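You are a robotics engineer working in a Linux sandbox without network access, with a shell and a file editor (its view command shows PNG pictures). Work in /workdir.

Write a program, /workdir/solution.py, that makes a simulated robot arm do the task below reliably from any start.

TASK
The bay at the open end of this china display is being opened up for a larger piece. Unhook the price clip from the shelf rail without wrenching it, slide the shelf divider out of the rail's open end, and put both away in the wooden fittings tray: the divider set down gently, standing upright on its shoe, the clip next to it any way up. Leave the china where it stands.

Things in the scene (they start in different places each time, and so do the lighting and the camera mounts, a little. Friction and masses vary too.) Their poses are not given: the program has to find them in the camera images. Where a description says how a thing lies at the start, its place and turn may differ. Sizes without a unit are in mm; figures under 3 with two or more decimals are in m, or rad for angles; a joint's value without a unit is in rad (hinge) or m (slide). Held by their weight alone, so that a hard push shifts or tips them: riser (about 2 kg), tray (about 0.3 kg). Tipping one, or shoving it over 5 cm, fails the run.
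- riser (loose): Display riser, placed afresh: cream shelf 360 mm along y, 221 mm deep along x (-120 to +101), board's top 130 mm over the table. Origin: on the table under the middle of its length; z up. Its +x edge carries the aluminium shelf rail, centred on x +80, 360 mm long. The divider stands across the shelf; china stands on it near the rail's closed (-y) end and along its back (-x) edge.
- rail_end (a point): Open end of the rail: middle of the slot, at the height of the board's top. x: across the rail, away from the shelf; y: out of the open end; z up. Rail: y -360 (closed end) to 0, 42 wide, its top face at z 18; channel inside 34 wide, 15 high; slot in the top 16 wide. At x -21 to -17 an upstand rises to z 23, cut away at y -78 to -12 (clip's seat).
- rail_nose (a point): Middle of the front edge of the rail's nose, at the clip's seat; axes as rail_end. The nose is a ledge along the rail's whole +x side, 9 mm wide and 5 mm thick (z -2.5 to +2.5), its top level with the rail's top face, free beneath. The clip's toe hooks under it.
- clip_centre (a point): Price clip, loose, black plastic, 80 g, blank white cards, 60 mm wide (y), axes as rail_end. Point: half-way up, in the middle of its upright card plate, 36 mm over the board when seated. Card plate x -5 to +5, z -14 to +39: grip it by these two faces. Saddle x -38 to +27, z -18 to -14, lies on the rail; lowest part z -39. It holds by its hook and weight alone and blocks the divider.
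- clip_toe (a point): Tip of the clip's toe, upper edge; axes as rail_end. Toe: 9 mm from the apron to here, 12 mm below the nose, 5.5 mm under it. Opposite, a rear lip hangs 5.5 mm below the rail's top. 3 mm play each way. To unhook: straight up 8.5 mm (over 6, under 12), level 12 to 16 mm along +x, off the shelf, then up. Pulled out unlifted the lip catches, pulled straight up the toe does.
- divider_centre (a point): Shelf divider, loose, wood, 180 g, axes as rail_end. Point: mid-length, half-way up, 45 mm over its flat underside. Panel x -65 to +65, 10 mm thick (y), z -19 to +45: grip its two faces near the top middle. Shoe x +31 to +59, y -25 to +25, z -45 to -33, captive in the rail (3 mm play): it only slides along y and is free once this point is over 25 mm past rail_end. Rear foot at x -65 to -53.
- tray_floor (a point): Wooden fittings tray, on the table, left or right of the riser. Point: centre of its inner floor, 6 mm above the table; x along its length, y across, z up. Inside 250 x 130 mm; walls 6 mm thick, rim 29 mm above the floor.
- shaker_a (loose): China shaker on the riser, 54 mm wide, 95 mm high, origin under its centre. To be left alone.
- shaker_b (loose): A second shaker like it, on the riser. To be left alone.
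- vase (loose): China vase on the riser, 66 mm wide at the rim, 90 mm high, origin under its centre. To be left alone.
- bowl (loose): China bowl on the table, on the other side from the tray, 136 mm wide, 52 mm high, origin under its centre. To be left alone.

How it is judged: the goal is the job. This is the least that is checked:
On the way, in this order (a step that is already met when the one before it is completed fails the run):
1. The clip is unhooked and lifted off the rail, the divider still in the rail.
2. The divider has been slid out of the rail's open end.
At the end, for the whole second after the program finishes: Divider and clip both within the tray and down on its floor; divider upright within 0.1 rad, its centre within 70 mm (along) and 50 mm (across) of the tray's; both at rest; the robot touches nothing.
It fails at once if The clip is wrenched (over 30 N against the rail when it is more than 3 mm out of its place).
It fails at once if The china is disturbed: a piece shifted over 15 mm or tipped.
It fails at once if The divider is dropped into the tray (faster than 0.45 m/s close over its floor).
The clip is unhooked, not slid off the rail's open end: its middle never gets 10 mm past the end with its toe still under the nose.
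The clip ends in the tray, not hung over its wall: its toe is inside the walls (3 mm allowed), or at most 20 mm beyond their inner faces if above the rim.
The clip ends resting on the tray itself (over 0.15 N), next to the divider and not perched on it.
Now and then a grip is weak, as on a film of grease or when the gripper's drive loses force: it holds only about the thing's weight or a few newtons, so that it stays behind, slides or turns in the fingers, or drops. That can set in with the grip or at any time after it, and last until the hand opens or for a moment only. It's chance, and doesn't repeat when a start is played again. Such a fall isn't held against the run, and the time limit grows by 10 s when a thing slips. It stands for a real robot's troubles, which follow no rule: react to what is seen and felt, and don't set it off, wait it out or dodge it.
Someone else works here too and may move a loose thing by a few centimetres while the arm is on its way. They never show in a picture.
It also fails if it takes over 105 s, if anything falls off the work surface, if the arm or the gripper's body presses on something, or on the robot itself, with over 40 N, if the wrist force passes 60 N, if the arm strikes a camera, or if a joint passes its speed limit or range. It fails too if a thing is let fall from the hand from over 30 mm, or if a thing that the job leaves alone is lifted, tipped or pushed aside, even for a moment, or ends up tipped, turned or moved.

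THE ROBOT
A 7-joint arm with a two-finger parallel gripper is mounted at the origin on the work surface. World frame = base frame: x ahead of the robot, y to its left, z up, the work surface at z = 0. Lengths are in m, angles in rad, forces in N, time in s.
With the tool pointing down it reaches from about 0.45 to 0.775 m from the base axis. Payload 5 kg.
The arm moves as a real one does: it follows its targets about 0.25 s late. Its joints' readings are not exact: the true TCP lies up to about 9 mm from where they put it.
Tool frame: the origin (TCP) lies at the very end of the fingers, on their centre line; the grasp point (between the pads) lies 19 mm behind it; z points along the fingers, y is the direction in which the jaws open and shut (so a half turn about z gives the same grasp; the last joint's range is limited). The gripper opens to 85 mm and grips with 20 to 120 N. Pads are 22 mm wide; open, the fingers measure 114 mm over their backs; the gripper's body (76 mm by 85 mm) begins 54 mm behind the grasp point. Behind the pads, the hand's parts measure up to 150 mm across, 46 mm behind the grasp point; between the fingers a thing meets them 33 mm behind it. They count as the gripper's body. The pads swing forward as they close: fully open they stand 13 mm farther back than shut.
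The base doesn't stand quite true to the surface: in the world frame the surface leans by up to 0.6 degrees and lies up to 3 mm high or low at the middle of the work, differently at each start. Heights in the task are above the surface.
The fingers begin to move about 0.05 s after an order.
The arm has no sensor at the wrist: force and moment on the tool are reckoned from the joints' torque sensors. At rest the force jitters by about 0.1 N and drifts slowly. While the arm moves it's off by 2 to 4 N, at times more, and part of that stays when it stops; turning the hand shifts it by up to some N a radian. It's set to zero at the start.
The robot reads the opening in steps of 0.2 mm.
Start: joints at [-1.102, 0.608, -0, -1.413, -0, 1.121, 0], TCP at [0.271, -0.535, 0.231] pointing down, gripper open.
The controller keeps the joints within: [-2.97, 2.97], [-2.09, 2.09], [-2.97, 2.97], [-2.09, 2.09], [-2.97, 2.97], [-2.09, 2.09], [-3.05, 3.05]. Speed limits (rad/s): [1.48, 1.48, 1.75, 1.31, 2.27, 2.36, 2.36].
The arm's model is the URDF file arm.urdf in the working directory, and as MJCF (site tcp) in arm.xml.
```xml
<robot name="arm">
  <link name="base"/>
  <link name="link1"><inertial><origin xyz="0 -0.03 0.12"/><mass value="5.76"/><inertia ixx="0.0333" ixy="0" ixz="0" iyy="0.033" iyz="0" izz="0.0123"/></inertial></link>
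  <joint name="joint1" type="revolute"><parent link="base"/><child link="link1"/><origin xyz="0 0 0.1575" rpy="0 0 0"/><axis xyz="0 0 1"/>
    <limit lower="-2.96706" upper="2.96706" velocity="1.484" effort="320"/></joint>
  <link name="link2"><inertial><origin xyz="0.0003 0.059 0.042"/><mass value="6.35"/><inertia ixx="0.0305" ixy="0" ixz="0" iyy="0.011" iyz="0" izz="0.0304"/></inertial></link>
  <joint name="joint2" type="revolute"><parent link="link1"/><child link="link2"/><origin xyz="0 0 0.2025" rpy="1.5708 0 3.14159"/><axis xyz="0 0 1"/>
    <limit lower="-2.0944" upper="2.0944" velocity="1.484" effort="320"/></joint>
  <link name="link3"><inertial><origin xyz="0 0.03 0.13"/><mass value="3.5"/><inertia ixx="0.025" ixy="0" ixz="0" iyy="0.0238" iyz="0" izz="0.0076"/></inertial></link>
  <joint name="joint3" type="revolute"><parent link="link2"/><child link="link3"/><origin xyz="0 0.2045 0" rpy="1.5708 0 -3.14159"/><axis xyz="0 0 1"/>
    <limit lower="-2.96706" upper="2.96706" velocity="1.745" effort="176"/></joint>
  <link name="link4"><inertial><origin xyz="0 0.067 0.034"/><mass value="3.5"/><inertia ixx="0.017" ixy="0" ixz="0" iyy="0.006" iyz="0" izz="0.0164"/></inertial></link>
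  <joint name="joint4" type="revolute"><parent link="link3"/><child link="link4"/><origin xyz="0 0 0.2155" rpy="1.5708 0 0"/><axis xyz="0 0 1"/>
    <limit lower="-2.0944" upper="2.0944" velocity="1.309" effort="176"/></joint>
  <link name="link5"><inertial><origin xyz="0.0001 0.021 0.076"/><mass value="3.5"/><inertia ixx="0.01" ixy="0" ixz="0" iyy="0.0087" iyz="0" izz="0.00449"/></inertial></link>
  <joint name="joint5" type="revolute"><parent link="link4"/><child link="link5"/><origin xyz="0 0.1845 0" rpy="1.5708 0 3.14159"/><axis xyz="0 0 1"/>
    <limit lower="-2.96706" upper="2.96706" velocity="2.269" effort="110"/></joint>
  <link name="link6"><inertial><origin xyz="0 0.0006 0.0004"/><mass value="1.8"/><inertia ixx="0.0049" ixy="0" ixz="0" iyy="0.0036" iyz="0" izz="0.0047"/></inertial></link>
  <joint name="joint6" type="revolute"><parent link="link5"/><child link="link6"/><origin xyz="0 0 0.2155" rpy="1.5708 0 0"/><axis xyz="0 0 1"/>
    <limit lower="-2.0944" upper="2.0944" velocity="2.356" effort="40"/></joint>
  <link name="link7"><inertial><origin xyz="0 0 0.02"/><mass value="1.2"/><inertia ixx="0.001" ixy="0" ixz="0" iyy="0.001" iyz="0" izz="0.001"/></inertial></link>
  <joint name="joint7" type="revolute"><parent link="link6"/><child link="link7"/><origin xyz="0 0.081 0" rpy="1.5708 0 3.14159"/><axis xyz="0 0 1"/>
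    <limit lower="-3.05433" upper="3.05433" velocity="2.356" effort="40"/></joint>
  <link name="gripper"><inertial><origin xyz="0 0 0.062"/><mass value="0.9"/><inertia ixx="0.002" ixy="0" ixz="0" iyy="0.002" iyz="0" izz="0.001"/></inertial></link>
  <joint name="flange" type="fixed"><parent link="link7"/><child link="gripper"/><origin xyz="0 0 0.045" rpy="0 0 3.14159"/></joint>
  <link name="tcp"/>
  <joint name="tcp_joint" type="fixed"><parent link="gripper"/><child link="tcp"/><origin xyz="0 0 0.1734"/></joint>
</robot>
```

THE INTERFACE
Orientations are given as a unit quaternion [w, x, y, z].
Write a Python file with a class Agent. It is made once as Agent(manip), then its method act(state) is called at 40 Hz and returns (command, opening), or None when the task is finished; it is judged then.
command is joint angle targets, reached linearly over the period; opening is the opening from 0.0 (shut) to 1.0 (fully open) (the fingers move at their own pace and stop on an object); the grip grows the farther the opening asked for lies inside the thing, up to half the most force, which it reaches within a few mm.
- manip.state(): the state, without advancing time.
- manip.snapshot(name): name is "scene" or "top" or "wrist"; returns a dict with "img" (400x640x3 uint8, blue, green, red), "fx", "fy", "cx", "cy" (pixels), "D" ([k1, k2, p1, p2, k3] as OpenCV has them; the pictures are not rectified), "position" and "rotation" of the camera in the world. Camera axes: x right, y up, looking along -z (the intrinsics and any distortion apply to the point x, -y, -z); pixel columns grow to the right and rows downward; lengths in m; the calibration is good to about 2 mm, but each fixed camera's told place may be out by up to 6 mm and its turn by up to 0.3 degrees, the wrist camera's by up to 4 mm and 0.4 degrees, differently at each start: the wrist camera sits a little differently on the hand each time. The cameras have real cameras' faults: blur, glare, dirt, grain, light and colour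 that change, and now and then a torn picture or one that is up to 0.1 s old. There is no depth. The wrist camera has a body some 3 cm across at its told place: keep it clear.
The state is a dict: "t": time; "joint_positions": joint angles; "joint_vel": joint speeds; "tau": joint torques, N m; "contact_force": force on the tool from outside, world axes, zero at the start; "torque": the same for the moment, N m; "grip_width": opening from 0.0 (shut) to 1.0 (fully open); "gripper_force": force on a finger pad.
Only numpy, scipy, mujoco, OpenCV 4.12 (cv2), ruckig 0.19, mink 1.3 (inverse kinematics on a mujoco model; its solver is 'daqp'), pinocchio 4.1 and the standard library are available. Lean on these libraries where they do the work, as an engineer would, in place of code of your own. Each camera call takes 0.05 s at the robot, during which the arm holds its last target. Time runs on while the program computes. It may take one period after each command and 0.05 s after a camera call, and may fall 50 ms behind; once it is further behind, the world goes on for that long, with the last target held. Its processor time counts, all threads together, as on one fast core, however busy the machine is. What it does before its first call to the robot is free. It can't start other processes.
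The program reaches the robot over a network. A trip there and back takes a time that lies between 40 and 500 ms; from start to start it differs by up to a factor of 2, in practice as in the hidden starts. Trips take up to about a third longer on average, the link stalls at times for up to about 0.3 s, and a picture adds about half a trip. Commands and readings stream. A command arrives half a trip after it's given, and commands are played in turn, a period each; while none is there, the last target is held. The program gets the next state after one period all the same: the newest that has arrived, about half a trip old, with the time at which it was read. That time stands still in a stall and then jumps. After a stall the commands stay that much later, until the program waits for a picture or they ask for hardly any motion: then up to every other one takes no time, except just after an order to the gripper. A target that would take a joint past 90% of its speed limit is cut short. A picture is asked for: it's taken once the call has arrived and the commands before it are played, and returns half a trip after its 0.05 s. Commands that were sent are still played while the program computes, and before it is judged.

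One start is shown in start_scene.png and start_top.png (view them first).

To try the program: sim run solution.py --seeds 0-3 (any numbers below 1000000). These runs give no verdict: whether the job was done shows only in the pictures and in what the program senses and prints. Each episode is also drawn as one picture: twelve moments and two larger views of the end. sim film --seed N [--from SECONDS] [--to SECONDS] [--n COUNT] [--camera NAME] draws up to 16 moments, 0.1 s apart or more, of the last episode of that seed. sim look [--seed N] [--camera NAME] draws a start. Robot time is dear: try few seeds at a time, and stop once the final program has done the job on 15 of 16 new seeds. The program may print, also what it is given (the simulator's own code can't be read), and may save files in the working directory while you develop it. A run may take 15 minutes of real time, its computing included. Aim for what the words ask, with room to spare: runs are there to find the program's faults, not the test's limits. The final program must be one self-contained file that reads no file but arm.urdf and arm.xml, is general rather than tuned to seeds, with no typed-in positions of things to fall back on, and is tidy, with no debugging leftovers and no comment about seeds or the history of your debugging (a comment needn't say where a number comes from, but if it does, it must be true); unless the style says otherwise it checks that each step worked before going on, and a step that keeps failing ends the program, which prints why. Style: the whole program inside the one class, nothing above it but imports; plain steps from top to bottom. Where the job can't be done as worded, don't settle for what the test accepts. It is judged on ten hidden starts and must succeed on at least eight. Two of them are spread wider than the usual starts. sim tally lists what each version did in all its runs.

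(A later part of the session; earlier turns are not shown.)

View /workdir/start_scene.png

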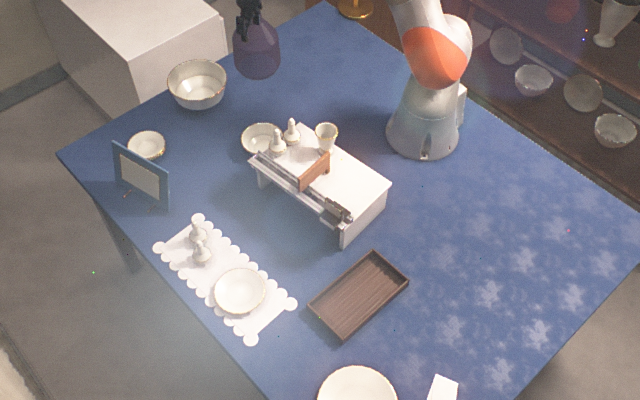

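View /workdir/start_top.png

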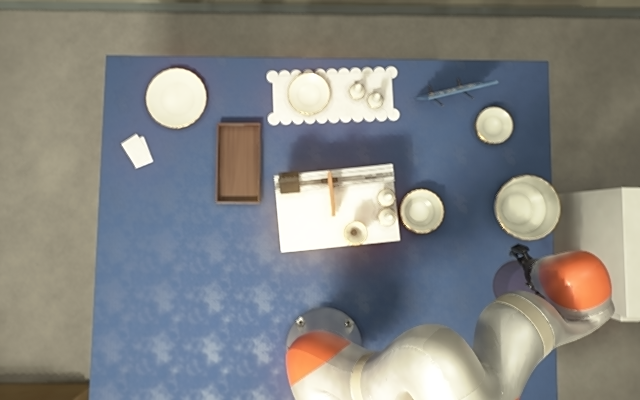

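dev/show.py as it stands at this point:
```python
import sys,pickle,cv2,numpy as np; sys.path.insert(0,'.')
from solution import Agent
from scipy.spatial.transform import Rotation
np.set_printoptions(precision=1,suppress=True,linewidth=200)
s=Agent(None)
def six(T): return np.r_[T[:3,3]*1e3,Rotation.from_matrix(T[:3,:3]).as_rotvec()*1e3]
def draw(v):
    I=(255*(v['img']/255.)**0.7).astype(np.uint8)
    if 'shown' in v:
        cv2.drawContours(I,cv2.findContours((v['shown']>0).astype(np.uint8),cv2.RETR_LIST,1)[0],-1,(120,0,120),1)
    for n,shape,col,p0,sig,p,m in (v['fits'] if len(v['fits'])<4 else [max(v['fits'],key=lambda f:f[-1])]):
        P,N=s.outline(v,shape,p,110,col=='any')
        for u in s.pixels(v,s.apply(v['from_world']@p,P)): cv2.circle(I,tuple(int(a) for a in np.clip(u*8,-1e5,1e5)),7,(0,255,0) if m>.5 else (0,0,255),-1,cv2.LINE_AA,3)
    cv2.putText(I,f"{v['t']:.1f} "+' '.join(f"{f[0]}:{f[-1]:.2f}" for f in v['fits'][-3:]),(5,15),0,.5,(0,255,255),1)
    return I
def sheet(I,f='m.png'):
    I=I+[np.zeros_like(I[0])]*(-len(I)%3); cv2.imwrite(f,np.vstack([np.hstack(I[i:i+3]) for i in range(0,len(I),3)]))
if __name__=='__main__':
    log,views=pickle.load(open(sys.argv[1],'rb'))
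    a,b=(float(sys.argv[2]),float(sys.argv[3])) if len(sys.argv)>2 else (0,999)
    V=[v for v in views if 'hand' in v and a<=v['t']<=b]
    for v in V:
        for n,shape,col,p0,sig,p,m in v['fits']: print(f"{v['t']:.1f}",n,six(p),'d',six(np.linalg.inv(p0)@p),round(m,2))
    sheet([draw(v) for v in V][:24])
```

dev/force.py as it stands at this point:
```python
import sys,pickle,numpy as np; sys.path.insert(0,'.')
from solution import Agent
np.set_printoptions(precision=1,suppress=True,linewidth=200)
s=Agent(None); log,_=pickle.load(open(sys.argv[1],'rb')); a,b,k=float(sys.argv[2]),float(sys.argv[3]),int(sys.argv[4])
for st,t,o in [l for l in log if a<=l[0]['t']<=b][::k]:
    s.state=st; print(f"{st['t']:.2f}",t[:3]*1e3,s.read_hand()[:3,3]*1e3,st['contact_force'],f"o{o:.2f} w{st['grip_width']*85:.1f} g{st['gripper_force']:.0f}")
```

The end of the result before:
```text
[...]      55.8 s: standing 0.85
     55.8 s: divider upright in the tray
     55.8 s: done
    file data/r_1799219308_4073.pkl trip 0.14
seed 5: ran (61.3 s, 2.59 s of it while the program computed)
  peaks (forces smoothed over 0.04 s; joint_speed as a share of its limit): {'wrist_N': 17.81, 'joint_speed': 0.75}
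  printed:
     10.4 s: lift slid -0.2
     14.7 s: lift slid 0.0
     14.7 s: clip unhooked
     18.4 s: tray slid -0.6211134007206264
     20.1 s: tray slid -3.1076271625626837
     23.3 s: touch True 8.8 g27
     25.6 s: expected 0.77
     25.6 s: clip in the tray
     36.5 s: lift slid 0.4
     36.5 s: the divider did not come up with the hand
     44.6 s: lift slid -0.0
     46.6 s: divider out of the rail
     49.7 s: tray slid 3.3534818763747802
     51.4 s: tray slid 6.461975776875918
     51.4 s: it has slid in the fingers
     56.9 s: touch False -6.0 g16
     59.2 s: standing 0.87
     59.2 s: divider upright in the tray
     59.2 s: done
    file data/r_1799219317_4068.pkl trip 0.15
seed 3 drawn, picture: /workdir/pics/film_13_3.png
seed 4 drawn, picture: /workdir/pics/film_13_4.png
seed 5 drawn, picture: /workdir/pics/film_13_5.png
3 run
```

```bash
cd /workdir; python dev/show.py data/r_1799219153_4342.pkl 20 104 >/dev/null; cp m.png m1.png; f=data/r_1799219317_4068.pkl; python dev/show.py $f | grep -v PADS;  python dev/force.py $f 22 24 5; echo; python dev/force.py $f 30 37 10; echo; python dev/force.py $f 53 58 8; echo; python dev/force.py data/r_1799219301_4048.pkl 23.5 25.5 4; for f in data/r_1799219301_4048.pkl data/r_1799219308_4073.pkl; do python dev/show.py $f 0 0 2>/dev/null; python - $f <<'E'
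import sys; sys.path.insert(0,'dev')
from show import *
log,views=pickle.load(open(sys.argv[1],'rb'))
for v in views:
    for n,shape,col,p0,sig,p,m in v['fits']:
        if n in('RISER','TRAY') or col!='any' and n!='OPEN_PADS': print(f"{v['t']:.1f}",n,six(p),round(m,2))
E
done
```

View /workdir/m1.png

View /workdir/m.png

```text
5.2 RISER [584.9  98.3 131.3   0.    0.  -73.9] d [ 0.7  1.7  1.3  0.   0.  24.1] 0.87
5.2 RISER [584.9  98.2 131.4   0.    0.  -74.4] d [-5.2  1.5  1.4  0.   0.  23.6] 0.86
7.4 CLIP [591.5  52.2 167.1   0.    0.  -76.3] d [-0.5  1.6 -0.2  0.   0.  -2.4] 0.61
9.2 CLIP [589.9  51.6 166.2  11.3  -0.6 -73.4] d [-1.6 -0.7 -1.2 11.3  0.   0.4] 0.72
9.2 CLIP [589.9  51.6 166.3   9.5  -0.5 -73.3] d [-1.6  0.3 -3.2 59.5 -0.   0.5] 0.74
10.7 CLIP [589.9  51.8 175.2  16.9  -0.6 -74. ] d [-1.6 -0.5 -1.  17.   0.  -0.2] 0.75
10.7 CLIP [589.9  52.  175.1   4.7  -0.1 -74.2] d [-1.6  0.6 -3.2 54.7  0.  -0.4] 0.71
12.9 CLIP [602.8  50.6 175.2  12.9  -0.4 -74. ] d [-1.6 -0.7 -1.1 12.9  0.  -0.1] 0.78
12.9 CLIP [602.8  50.6 175.2  12.7  -0.4 -74. ] d [-1.6  0.2 -3.1 62.7  0.  -0.2] 0.78
14.9 CLIP [602.9  50.6 195.2  13.   -0.4 -74.9] d [-1.6 -0.7 -1.1 13.   0.  -1.1] 0.8
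14.9 CLIP [602.8  50.6 195.1  12.4  -0.4 -75. ] d [-1.6  0.2 -3.1 62.4  0.1 -1.1] 0.81
18.7 TRAY [494.2 401.8   0.5   0.    0.   79.9] d [ 2.9  2.2 -5.5  0.   0.  18.7] 0.83
18.7 CLIP [420.7 414.8 145.7   5.2   0.3 108. ] d [-1.1 -1.   0.5  5.3  0.  -1.2] 0.75
18.7 CLIP [420.7 414.8 145.8   4.7   0.3 108. ] d [-1.1 -0.1 -1.4 54.8  0.1 -1.3] 0.75
20.4 TRAY [488.2 402.    2.3   0.    0.   77.8] d [ 0.   0.7  1.8  0.   0.  -2.1] 0.95
20.4 CLIP [425.  406.7  84.7   5.1   0.2  78.1] d [-1.  -1.6  3.1  5.2  0.  -2. ] 0.76
20.4 CLIP [425.  407.   84.4 -56.4  -2.1  77.6] d [-1.  -0.1  0.7 18.7  0.2 -2.5] 0.75
25.8 CLIP [ 410.5  407.3   36.7   10.4 -289.9   71. ] d [-1.2 -1.2  1.4 -1.8  0.  -6. ] 0.77
25.8 CLIP [412.  407.1  42.1   0.    0.  152.1] d [ -0.2  -1.6   0.8   0.    0.  -45.8] 0.52
29.2 RISER [591.1 100.5 129.6   0.    0.  -76.5] d [-6.   2.6 -1.7  0.   0.  15.4] 0.77
29.2 RISER [591.1 100.5 129.6   0.    0.  -76.5] d [-6.   2.6 -1.7  0.   0.  15.4] 0.77
29.2 PANEL [534.  -50.5 173.8   0.    0.  -84.5] d [-0.4 -2.9 -0.8  0.   0.  -8.1] 0.5
31.4 PANEL [535.5 -54.3 174.6   0.    0.  -77.8] d [ 1.4  2.3  0.   0.   0.  -1.4] 0.62
35.5 PANEL [544.5  73.7 178.7  -0.9 -21.1 -76.2] d [  0.1   0.1   3.   -0.  -19.9   0.5] 0.47
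35.5 PANEL [544.6  73.7 178.9  -1.  -24.4 -75.9] d [-1.   0.1 -0.6  0.  26.7  0.9] 0.49
36.8 PANEL [544.6  74.  178.6  -1.1 -28.6 -75.6] d [  0.4   0.1   2.8  -0.  -28.5   0.8] 0.53
36.8 PANEL [544.6  73.9 178.2  -1.1 -31.5 -75.6] d [-0.6  0.1  4.5  0.  18.6  0.8] 0.51
38.7 PANEL [539.9  62.9 173.6   0.    0.  -59.5] d [-3.1 -1.3 -1.   0.   0.  17. ] 0.73
40.0 PANEL [540.4  69.3 176.2   0.    0.  -79.2] d [-3.1 -1.6  1.6  0.   0.  -2.7] 0.6
41.2 PANEL [540.2  65.8 174.9   0.    0.  -73.3] d [-3.   0.5  0.2  0.   0.   3.2] 0.56
43.8 PANEL [544.4  73.9 178.4  -0.9 -24.5 -76.1] d [  0.5  -0.    3.3  -0.  -24.6   0.3] 0.49
43.8 PANEL [544.3  73.9 178.2  -1.  -27.  -76.1] d [-0.5 -0.   5.3  0.  22.8  0.3] 0.53
44.9 PANEL [544.4  74.  180.8  -1.  -24.8 -76. ] d [  0.5   0.    3.5  -0.  -25.    0.4] 0.51
44.9 PANEL [544.3  74.  180.4  -1.1 -28.1 -76.1] d [-0.5 -0.   5.3  0.  21.8  0.3] 0.53
50.0 TRAY [496.  406.2   5.5   0.    0.   80.9] d [ 2.1 -2.5  3.2  0.   0.   3.1] 0.93
50.0 DIVIDER [531.5 413.  143.5  -0.2   3.   73.3] d [-0.7 -0.9 -3.9 -0.   2.8 -4.5] 0.57
50.0 DIVIDER [531.5 412.9 144.   -0.2   2.   72.7] d [-0.6 -1.  -7.3 -0.   1.9 -5.2] 0.61
51.7 TRAY [495.7 405.9   6.7   0.    0.   80.8] d [-0.3 -0.2  1.2  0.   0.  -0.1] 0.95
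51.7 DIVIDER [539.  417.2  86.   -1.4  33.7  77. ] d [-0.8 -0.9 -6.6  0.  33.6 -3.9] 0.59
51.7 DIVIDER [539.1 417.2  86.2  -1.5  35.4  76.8] d [ 0.1 -0.9 -8.4  0.1 10.3 -4. ] 0.61
59.5 DIVIDER [539.7 416.9  52.2   0.    0.   76.7] d [ 0.  -1.3  0.5  0.   0.  -0.1] 0.87
22.02 [420.  408.7  54.2] [420.  408.7  68.7] [ 2.9 -1.   0.6] o0.00 w9.2 g59
22.14 [420.  408.7  49.8] [419.9 408.7  64.4] [ 2.  -0.1  0.9] o0.00 w9.2 g59
22.27 [420.  408.7  47.3] [420.  408.7  60.1] [2.4 0.3 0.3] o0.00 w9.2 g59
22.39 [420.  408.7  47.3] [419.9 408.7  55.7] [ 2.8 -0.7  1.1] o0.00 w9.2 g59
22.52 [420.  408.7  47.3] [419.9 408.7  51.6] [ 1.8 -0.7  0.6] o0.00 w9.2 g59
22.64 [420.  408.7  47.3] [419.9 408.7  49. ] [ 1.2 -0.2  0.8] o0.00 w9.2 g59
22.77 [420.  408.7  47.1] [419.9 408.7  47.9] [1.6 0.1 1. ] o0.11 w9.2 g59
22.89 [419.9 408.7  48.1] [420.  408.8  47.7] [-0.  -0.6 11. ] o0.11 w9.2 g60
23.02 [419.9 408.7  48.1] [420.  408.8  47.6] [-0.2 -0.7 11.8] o0.11 w9.5 g31
23.14 [419.9 408.7  48.1] [420.  408.8  47.7] [ 1.7 -0.5  2.1] o0.11 w9.5 g28
23.27 [419.9 408.7  48.1] [419.9 408.7  47.9] [ 1.4 -0.2  0.9] o0.11 w9.5 g27
23.39 [419.9 408.7  48.1] [419.9 408.7  48. ] [ 1.3 -0.1  1. ] o0.30 w9.5 g27
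23.52 [419.9 408.7  48.1] [419.9 408.7  48.1] [1.4 0.  0.7] o0.53 w9.7 g26
23.64 [419.9 408.7  48.1] [419.9 408.7  48.1] [ 1.6 -0.2  1.3] o0.77 w25.4 g0
23.77 [419.9 408.7  48.1] [419.9 408.7  48.1] [ 1.4 -0.2  1.3] o1.00 w44.0 g0
23.89 [419.9 408.7  48.1] [419.9 408.7  48.1] [ 1.1 -0.3  1.6] o1.00 w62.3 g0

30.00 [537.3 -50.7 231.6] [531.7 -48.9 287.8] [-0.2 -3.2  3.9] o0.50 w42.5 g0
30.25 [537.4 -50.7 194.6] [535.9 -50.2 255. ] [-0.1 -1.6  0.9] o0.50 w42.5 g0
30.50 [537.4 -50.7 179.6] [537.5 -50.7 219.4] [ 0.8 -2.2  1.9] o0.50 w42.5 g0
30.75 [537.4 -50.7 179.6] [537.5 -50.7 189.4] [-0.5 -1.5 -0.2] o0.50 w42.5 g0
31.00 [537.4 -50.7 179.6] [537.4 -50.7 181. ] [-0.1 -2.  -0.5] o0.50 w42.5 g0
31.53 [537.2 -53.6 179.6] [537.4 -50.7 179.7] [-0.2 -1.9  0.4] o0.50 w42.5 g0
31.78 [537.1 -54.4 179.6] [537.3 -51.4 179.6] [-0.8 -1.7  0. ] o0.50 w42.5 g0
32.03 [537.1 -54.4 179.6] [537.1 -53.8 179.6] [-0.3 -1.9 -0.3] o0.00 w42.5 g0
32.28 [537.1 -54.4 179.6] [537.1 -54.4 179.6] [-0.1 -1.7 -0.1] o0.00 w30.5 g0
32.53 [537.1 -54.4 179.6] [537.2 -54.4 179.8] [-0.9 -1.1  4.7] o0.00 w9.4 g58
32.78 [537.5 -49.7 179.7] [537.2 -54.4 179.8] [-1.  -1.1  4.5] o0.00 w9.4 g58
33.03 [538.8 -32.3 179.7] [537.3 -53.8 179.8] [-0.9 -4.2  5.1] o0.00 w9.4 g59
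33.28 [540.1 -14.9 179.8] [538.2 -43.1 179.9] [ 1.3 -5.7  5.9] o0.00 w9.4 g59
33.53 [541.5   2.6 179.9] [539.5 -26.7 180. ] [-0.7 -6.2  6. ] o0.00 w9.4 g59
33.78 [542.8  20.  179.9] [540.9  -9.4 180.1] [ 0.2 -7.   9.8] o0.00 w9.4 g59
34.03 [544.1  37.5 180. ] [542.3   7.9 180.3] [-0.8 -5.9 12.8] o0.00 w9.4 g60
34.28 [545.5  54.9 180.1] [543.7  25.4 180.4] [-0.  -6.3 13.4] o0.00 w9.4 g60
34.53 [546.8  71.7 180.1] [545.   42.8 180.5] [-0.3 -7.4 14.3] o0.00 w9.4 g60
34.78 [546.9  73.8 180.1] [546.4  60.2 180.6] [-1.7 -7.  15.8] o0.00 w9.4 g60
35.03 [546.9  73.8 180.1] [547.2  71.2 180.7] [-1.3 -7.1 17.1] o0.00 w9.4 g60
35.64 [546.9  73.8 180.3] [547.4  73.5 180.7] [-1.4 -8.  17.2] o0.00 w9.4 g60
35.89 [546.9  73.8 182.3] [547.4  73.5 180.7] [-1.3 -7.7 16.6] o0.00 w9.4 g60
36.14 [547.2  73.7 180.6] [546.9  73.8 181.5] [-0.  -2.6 -1.7] o0.00 w9.2 g58
36.39 [547.2  73.7 180.6] [547.   73.7 181.3] [ 0.3 -2.1 -1.1] o0.00 w9.2 g58
36.98 [547.2  73.7 180.6] [547.2  73.7 180.8] [-1.7 -2.7  7.6] o0.19 w9.2 g60

53.02 [543.2 419.3  78.3] [543.2 419.3  92.3] [-1.  -3.4 -1.3] o0.00 w9.4 g58
53.22 [543.2 419.3  73.1] [543.2 419.3  85.8] [-0.6 -3.1  0.1] o0.00 w9.4 g58
53.42 [543.2 419.3  73.1] [543.2 419.3  78.9] [ 0.2 -2.5 -0.2] o0.00 w9.4 g58
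53.62 [543.2 419.3  73.1] [543.2 419.2  74.5] [-0.4 -2.6  1.4] o0.00 w9.4 g58
53.82 [543.2 419.3  72.4] [543.2 419.3  73.3] [-0.4 -3.1  1.9] o0.11 w9.4 g58
54.02 [543.2 419.3  71.4] [543.2 419.3  73. ] [-0.5 -3.   2.5] o0.11 w9.7 g16
54.22 [543.2 419.3  70.4] [543.2 419.3  72.3] [-0.6 -2.6  2.1] o0.11 w9.7 g16
54.42 [543.2 419.3  69.4] [543.2 419.3  71.4] [-1.1 -2.6  2.9] o0.11 w9.7 g16
54.62 [543.2 419.3  68.4] [543.2 419.3  70.4] [-1.1 -2.8  3. ] o0.11 w9.7 g16
54.82 [543.2 419.3  67.4] [543.2 419.3  69.4] [-0.8 -2.4  2.4] o0.11 w9.7 g16
55.02 [543.2 419.3  66.4] [543.2 419.3  68.4] [-1.1 -2.1  2.1] o0.11 w9.7 g16
55.22 [543.2 419.3  65.4] [543.2 419.3  67.7] [-0.7 -3.   1.9] o0.11 w9.7 g16
55.42 [543.2 419.3  64.4] [543.2 419.3  66.9] [-0.6 -2.4  1.5] o0.11 w9.7 g16
55.62 [543.2 419.3  63.4] [543.2 419.3  66. ] [-0.9 -2.6  1.5] o0.11 w9.7 g16
55.82 [543.2 419.3  62.4] [543.2 419.3  65. ] [-1.1 -2.8  1.3] o0.11 w9.7 g16
56.02 [543.2 419.3  61.4] [543.2 419.3  64. ] [-1.1 -2.2  1.1] o0.11 w9.7 g16
56.22 [543.2 419.3  60.4] [543.2 419.3  63. ] [-1.3 -3.   1.1] o0.11 w9.7 g16
56.42 [543.2 419.3  59.4] [543.2 419.3  62. ] [-1.2 -3.   1.5] o0.11 w9.7 g16
56.62 [543.2 419.3  59.1] [543.2 419.3  61. ] [-1.2 -3.5  1.7] o0.11 w9.7 g16
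56.82 [543.2 419.3  59.1] [543.2 419.3  60. ] [-0.6 -3.6  1.2] o0.11 w9.7 g16
57.02 [543.2 419.3  59.1] [543.2 419.2  59.3] [-0.5 -3.   1.4] o0.18 w9.7 g16
57.22 [543.2 419.3  59.1] [543.2 419.3  59.1] [-0.5 -3.   2.9] o0.34 w12.3 g0
57.42 [543.2 419.3  59.1] [543.2 419.3  59.1] [-0.4 -3.   2.8] o0.50 w26.2 g0
57.62 [543.2 419.3  59.1] [543.2 419.3  59.1] [-0.4 -3.   3.1] o0.50 w40.0 g0
57.82 [542.6 419.2  62.4] [543.2 419.3  59.1] [-0.4 -2.9  3. ] o0.50 w42.5 g0

23.52 [512.1 341.4  39.7] [512.  341.3  41.5] [ 1.4 -0.7 -0.8] o0.11 w9.7 g16
23.61 [512.1 341.4  39.2] [512.1 341.3  41.1] [ 1.5 -1.  -0.9] o0.11 w9.7 g16
23.72 [512.1 341.4  38.7] [512.1 341.3  40.5] [ 1.2 -0.3 -0.8] o0.11 w9.7 g16
23.81 [512.1 341.4  38.2] [512.1 341.4  40.1] [ 0.8 -0.4 -0.6] o0.11 w9.7 g16
23.92 [512.1 341.4  37.7] [512.1 341.3  39.5] [ 0.7 -0.4 -0.4] o0.11 w9.7 g16
24.02 [512.1 341.4  37.2] [512.1 341.3  39. ] [ 0.9 -0.4 -0.3] o0.11 w9.7 g16
24.12 [512.1 341.4  36.7] [512.1 341.3  38.5] [ 1.  -0.3 -0.7] o0.11 w9.7 g16
24.22 [512.1 341.4  36.2] [512.1 341.3  38. ] [ 0.2 -0.4 -0.7] o0.11 w9.7 g16
24.32 [512.1 341.4  35.7] [512.1 341.3  37.5] [ 0.5 -0.1 -0.3] o0.11 w9.7 g16
24.41 [512.1 341.4  35.2] [512.1 341.3  37.1] [ 0.4  0.2 -0.3] o0.11 w9.7 g16
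24.52 [512.1 341.4  34.7] [512.1 341.3  36.5] [ 0.6 -0.1 -0.4] o0.11 w9.7 g16
24.62 [512.1 341.4  36.4] [512.1 341.4  36.1] [-1.2 -0.3  7.2] o0.11 w9.7 g17
24.72 [512.1 341.4  36.4] [512.1 341.5  35.9] [-4.8 -2.5 20.6] o0.11 w9.7 g18
24.82 [512.1 341.4  36.4] [512.2 341.5  35.9] [-7.6 -4.4 28. ] o0.11 w9.7 g19
24.92 [512.1 341.4  36.4] [512.1 341.5  36. ] [-2.7 -1.3 10.1] o0.11 w9.7 g17
25.02 [512.1 341.4  36.4] [512.1 341.5  36.1] [0.  0.3 1.1] o0.11 w9.7 g15
25.12 [512.1 341.4  36.4] [512.1 341.4  36.2] [ 0.1  0.1 -0.9] o0.11 w9.7 g15
25.22 [512.1 341.4  36.4] [512.  341.4  36.2] [ 0.5  0.  -1.1] o0.30 w9.7 g15
25.32 [512.1 341.4  36.4] [512.1 341.4  36.3] [0.2 0.1 0. ] o0.49 w11.2 g0
25.41 [512.1 341.4  36.4] [512.  341.4  36.4] [ 0.2  0.2 -0.1] o0.67 w24.3 g0
5.3 RISER [637.1 213.7 123.5   0.    0.   17.3] 0.83
5.3 RISER [636.6 254.4 123.5   0.    0.   16. ] 0.54
7.5 CLIP [646.8 169.3 159.3   0.    0.   15.5] 0.55
17.9 TRAY [579.2 333.    2.2   0.    0.   57.3] 0.88
19.7 TRAY [580.2 333.2   2.2   0.    0.   56.6] 0.92
30.8 RISER [636.4 213.1 124.8   0.    0.   13.6] 0.83
30.8 RISER [636.4 213.2 124.8   0.    0.   13.6] 0.83
30.8 PANEL [592.3  -5.2 169.1   0.    0.   28.7] 0.86
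33.0 PANEL [591.7 -15.  169.7   0.    0.   16.9] 0.73
34.2 PANEL [591.5  -8.8 170.8   0.    0.   15.7] 0.61
35.3 PANEL [591.6 -12.7 169.    0.    0.   20.6] 0.67
40.3 PANEL [592.6 182.3 167.1   0.2 -29.9  14.5] 0.56
40.3 PANEL [592.3 182.3 167.8   0.3 -45.9  13.9] 0.54
41.5 PANEL [592.5 182.5 169.3   0.2 -31.3  14.8] 0.54
41.5 PANEL [590.6 182.5 173.4  -0.5  68.3  14.4] 0.54
46.0 TRAY [578.5 333.9   1.1   0.    0.   56.6] 0.97
47.7 TRAY [578.7 333.8  -0.2   0.    0.   56.6] 0.99
5.5 RISER [ 639.6  130.   129.4    0.     0.  -130.6] 0.83
5.5 RISER [ 639.6  130.1  129.4    0.     0.  -130.5] 0.83
7.6 CLIP [ 643.6   85.5  162.7    0.     0.  -131.9] 0.56
19.6 TRAY [ 567.5 -335.7    3.5    0.     0.   105.7] 0.93
21.4 TRAY [ 567.1 -335.     3.     0.     0.   106.6] 0.99
30.9 RISER [ 638.4  130.   127.5    0.     0.  -131.6] 0.75
30.9 RISER [ 638.4  129.9  127.5    0.     0.  -131.5] 0.74
30.9 PANEL [ 568.8  -45.7  171.8    0.     0.  -127.3] 0.48
33.2 PANEL [ 567.1  -56.2  172.6    0.     0.  -137.2] 0.71
34.4 PANEL [ 567.9  -49.9  172.3    0.     0.  -139.2] 0.59
35.6 PANEL [ 567.4  -53.6  172.     0.     0.  -135.7] 0.64
40.2 PANEL [ 588.3  106.1  171.1    1.7   26.8 -129.7] 0.44
40.2 PANEL [ 584.1  106.6  179.9   16.3  246.3 -131.3] 0.3
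41.4 PANEL [ 588.4  106.5  173.1    1.7   25.8 -129.9] 0.44
41.4 PANEL [ 584.1  107.   182.3   16.3  247.3 -131.2] 0.3
47.6 TRAY [ 568.3 -336.9    1.     0.     0.   105.3] 0.99
49.3 TRAY [ 568.  -336.8    0.8    0.     0.   101.8] 0.98
```

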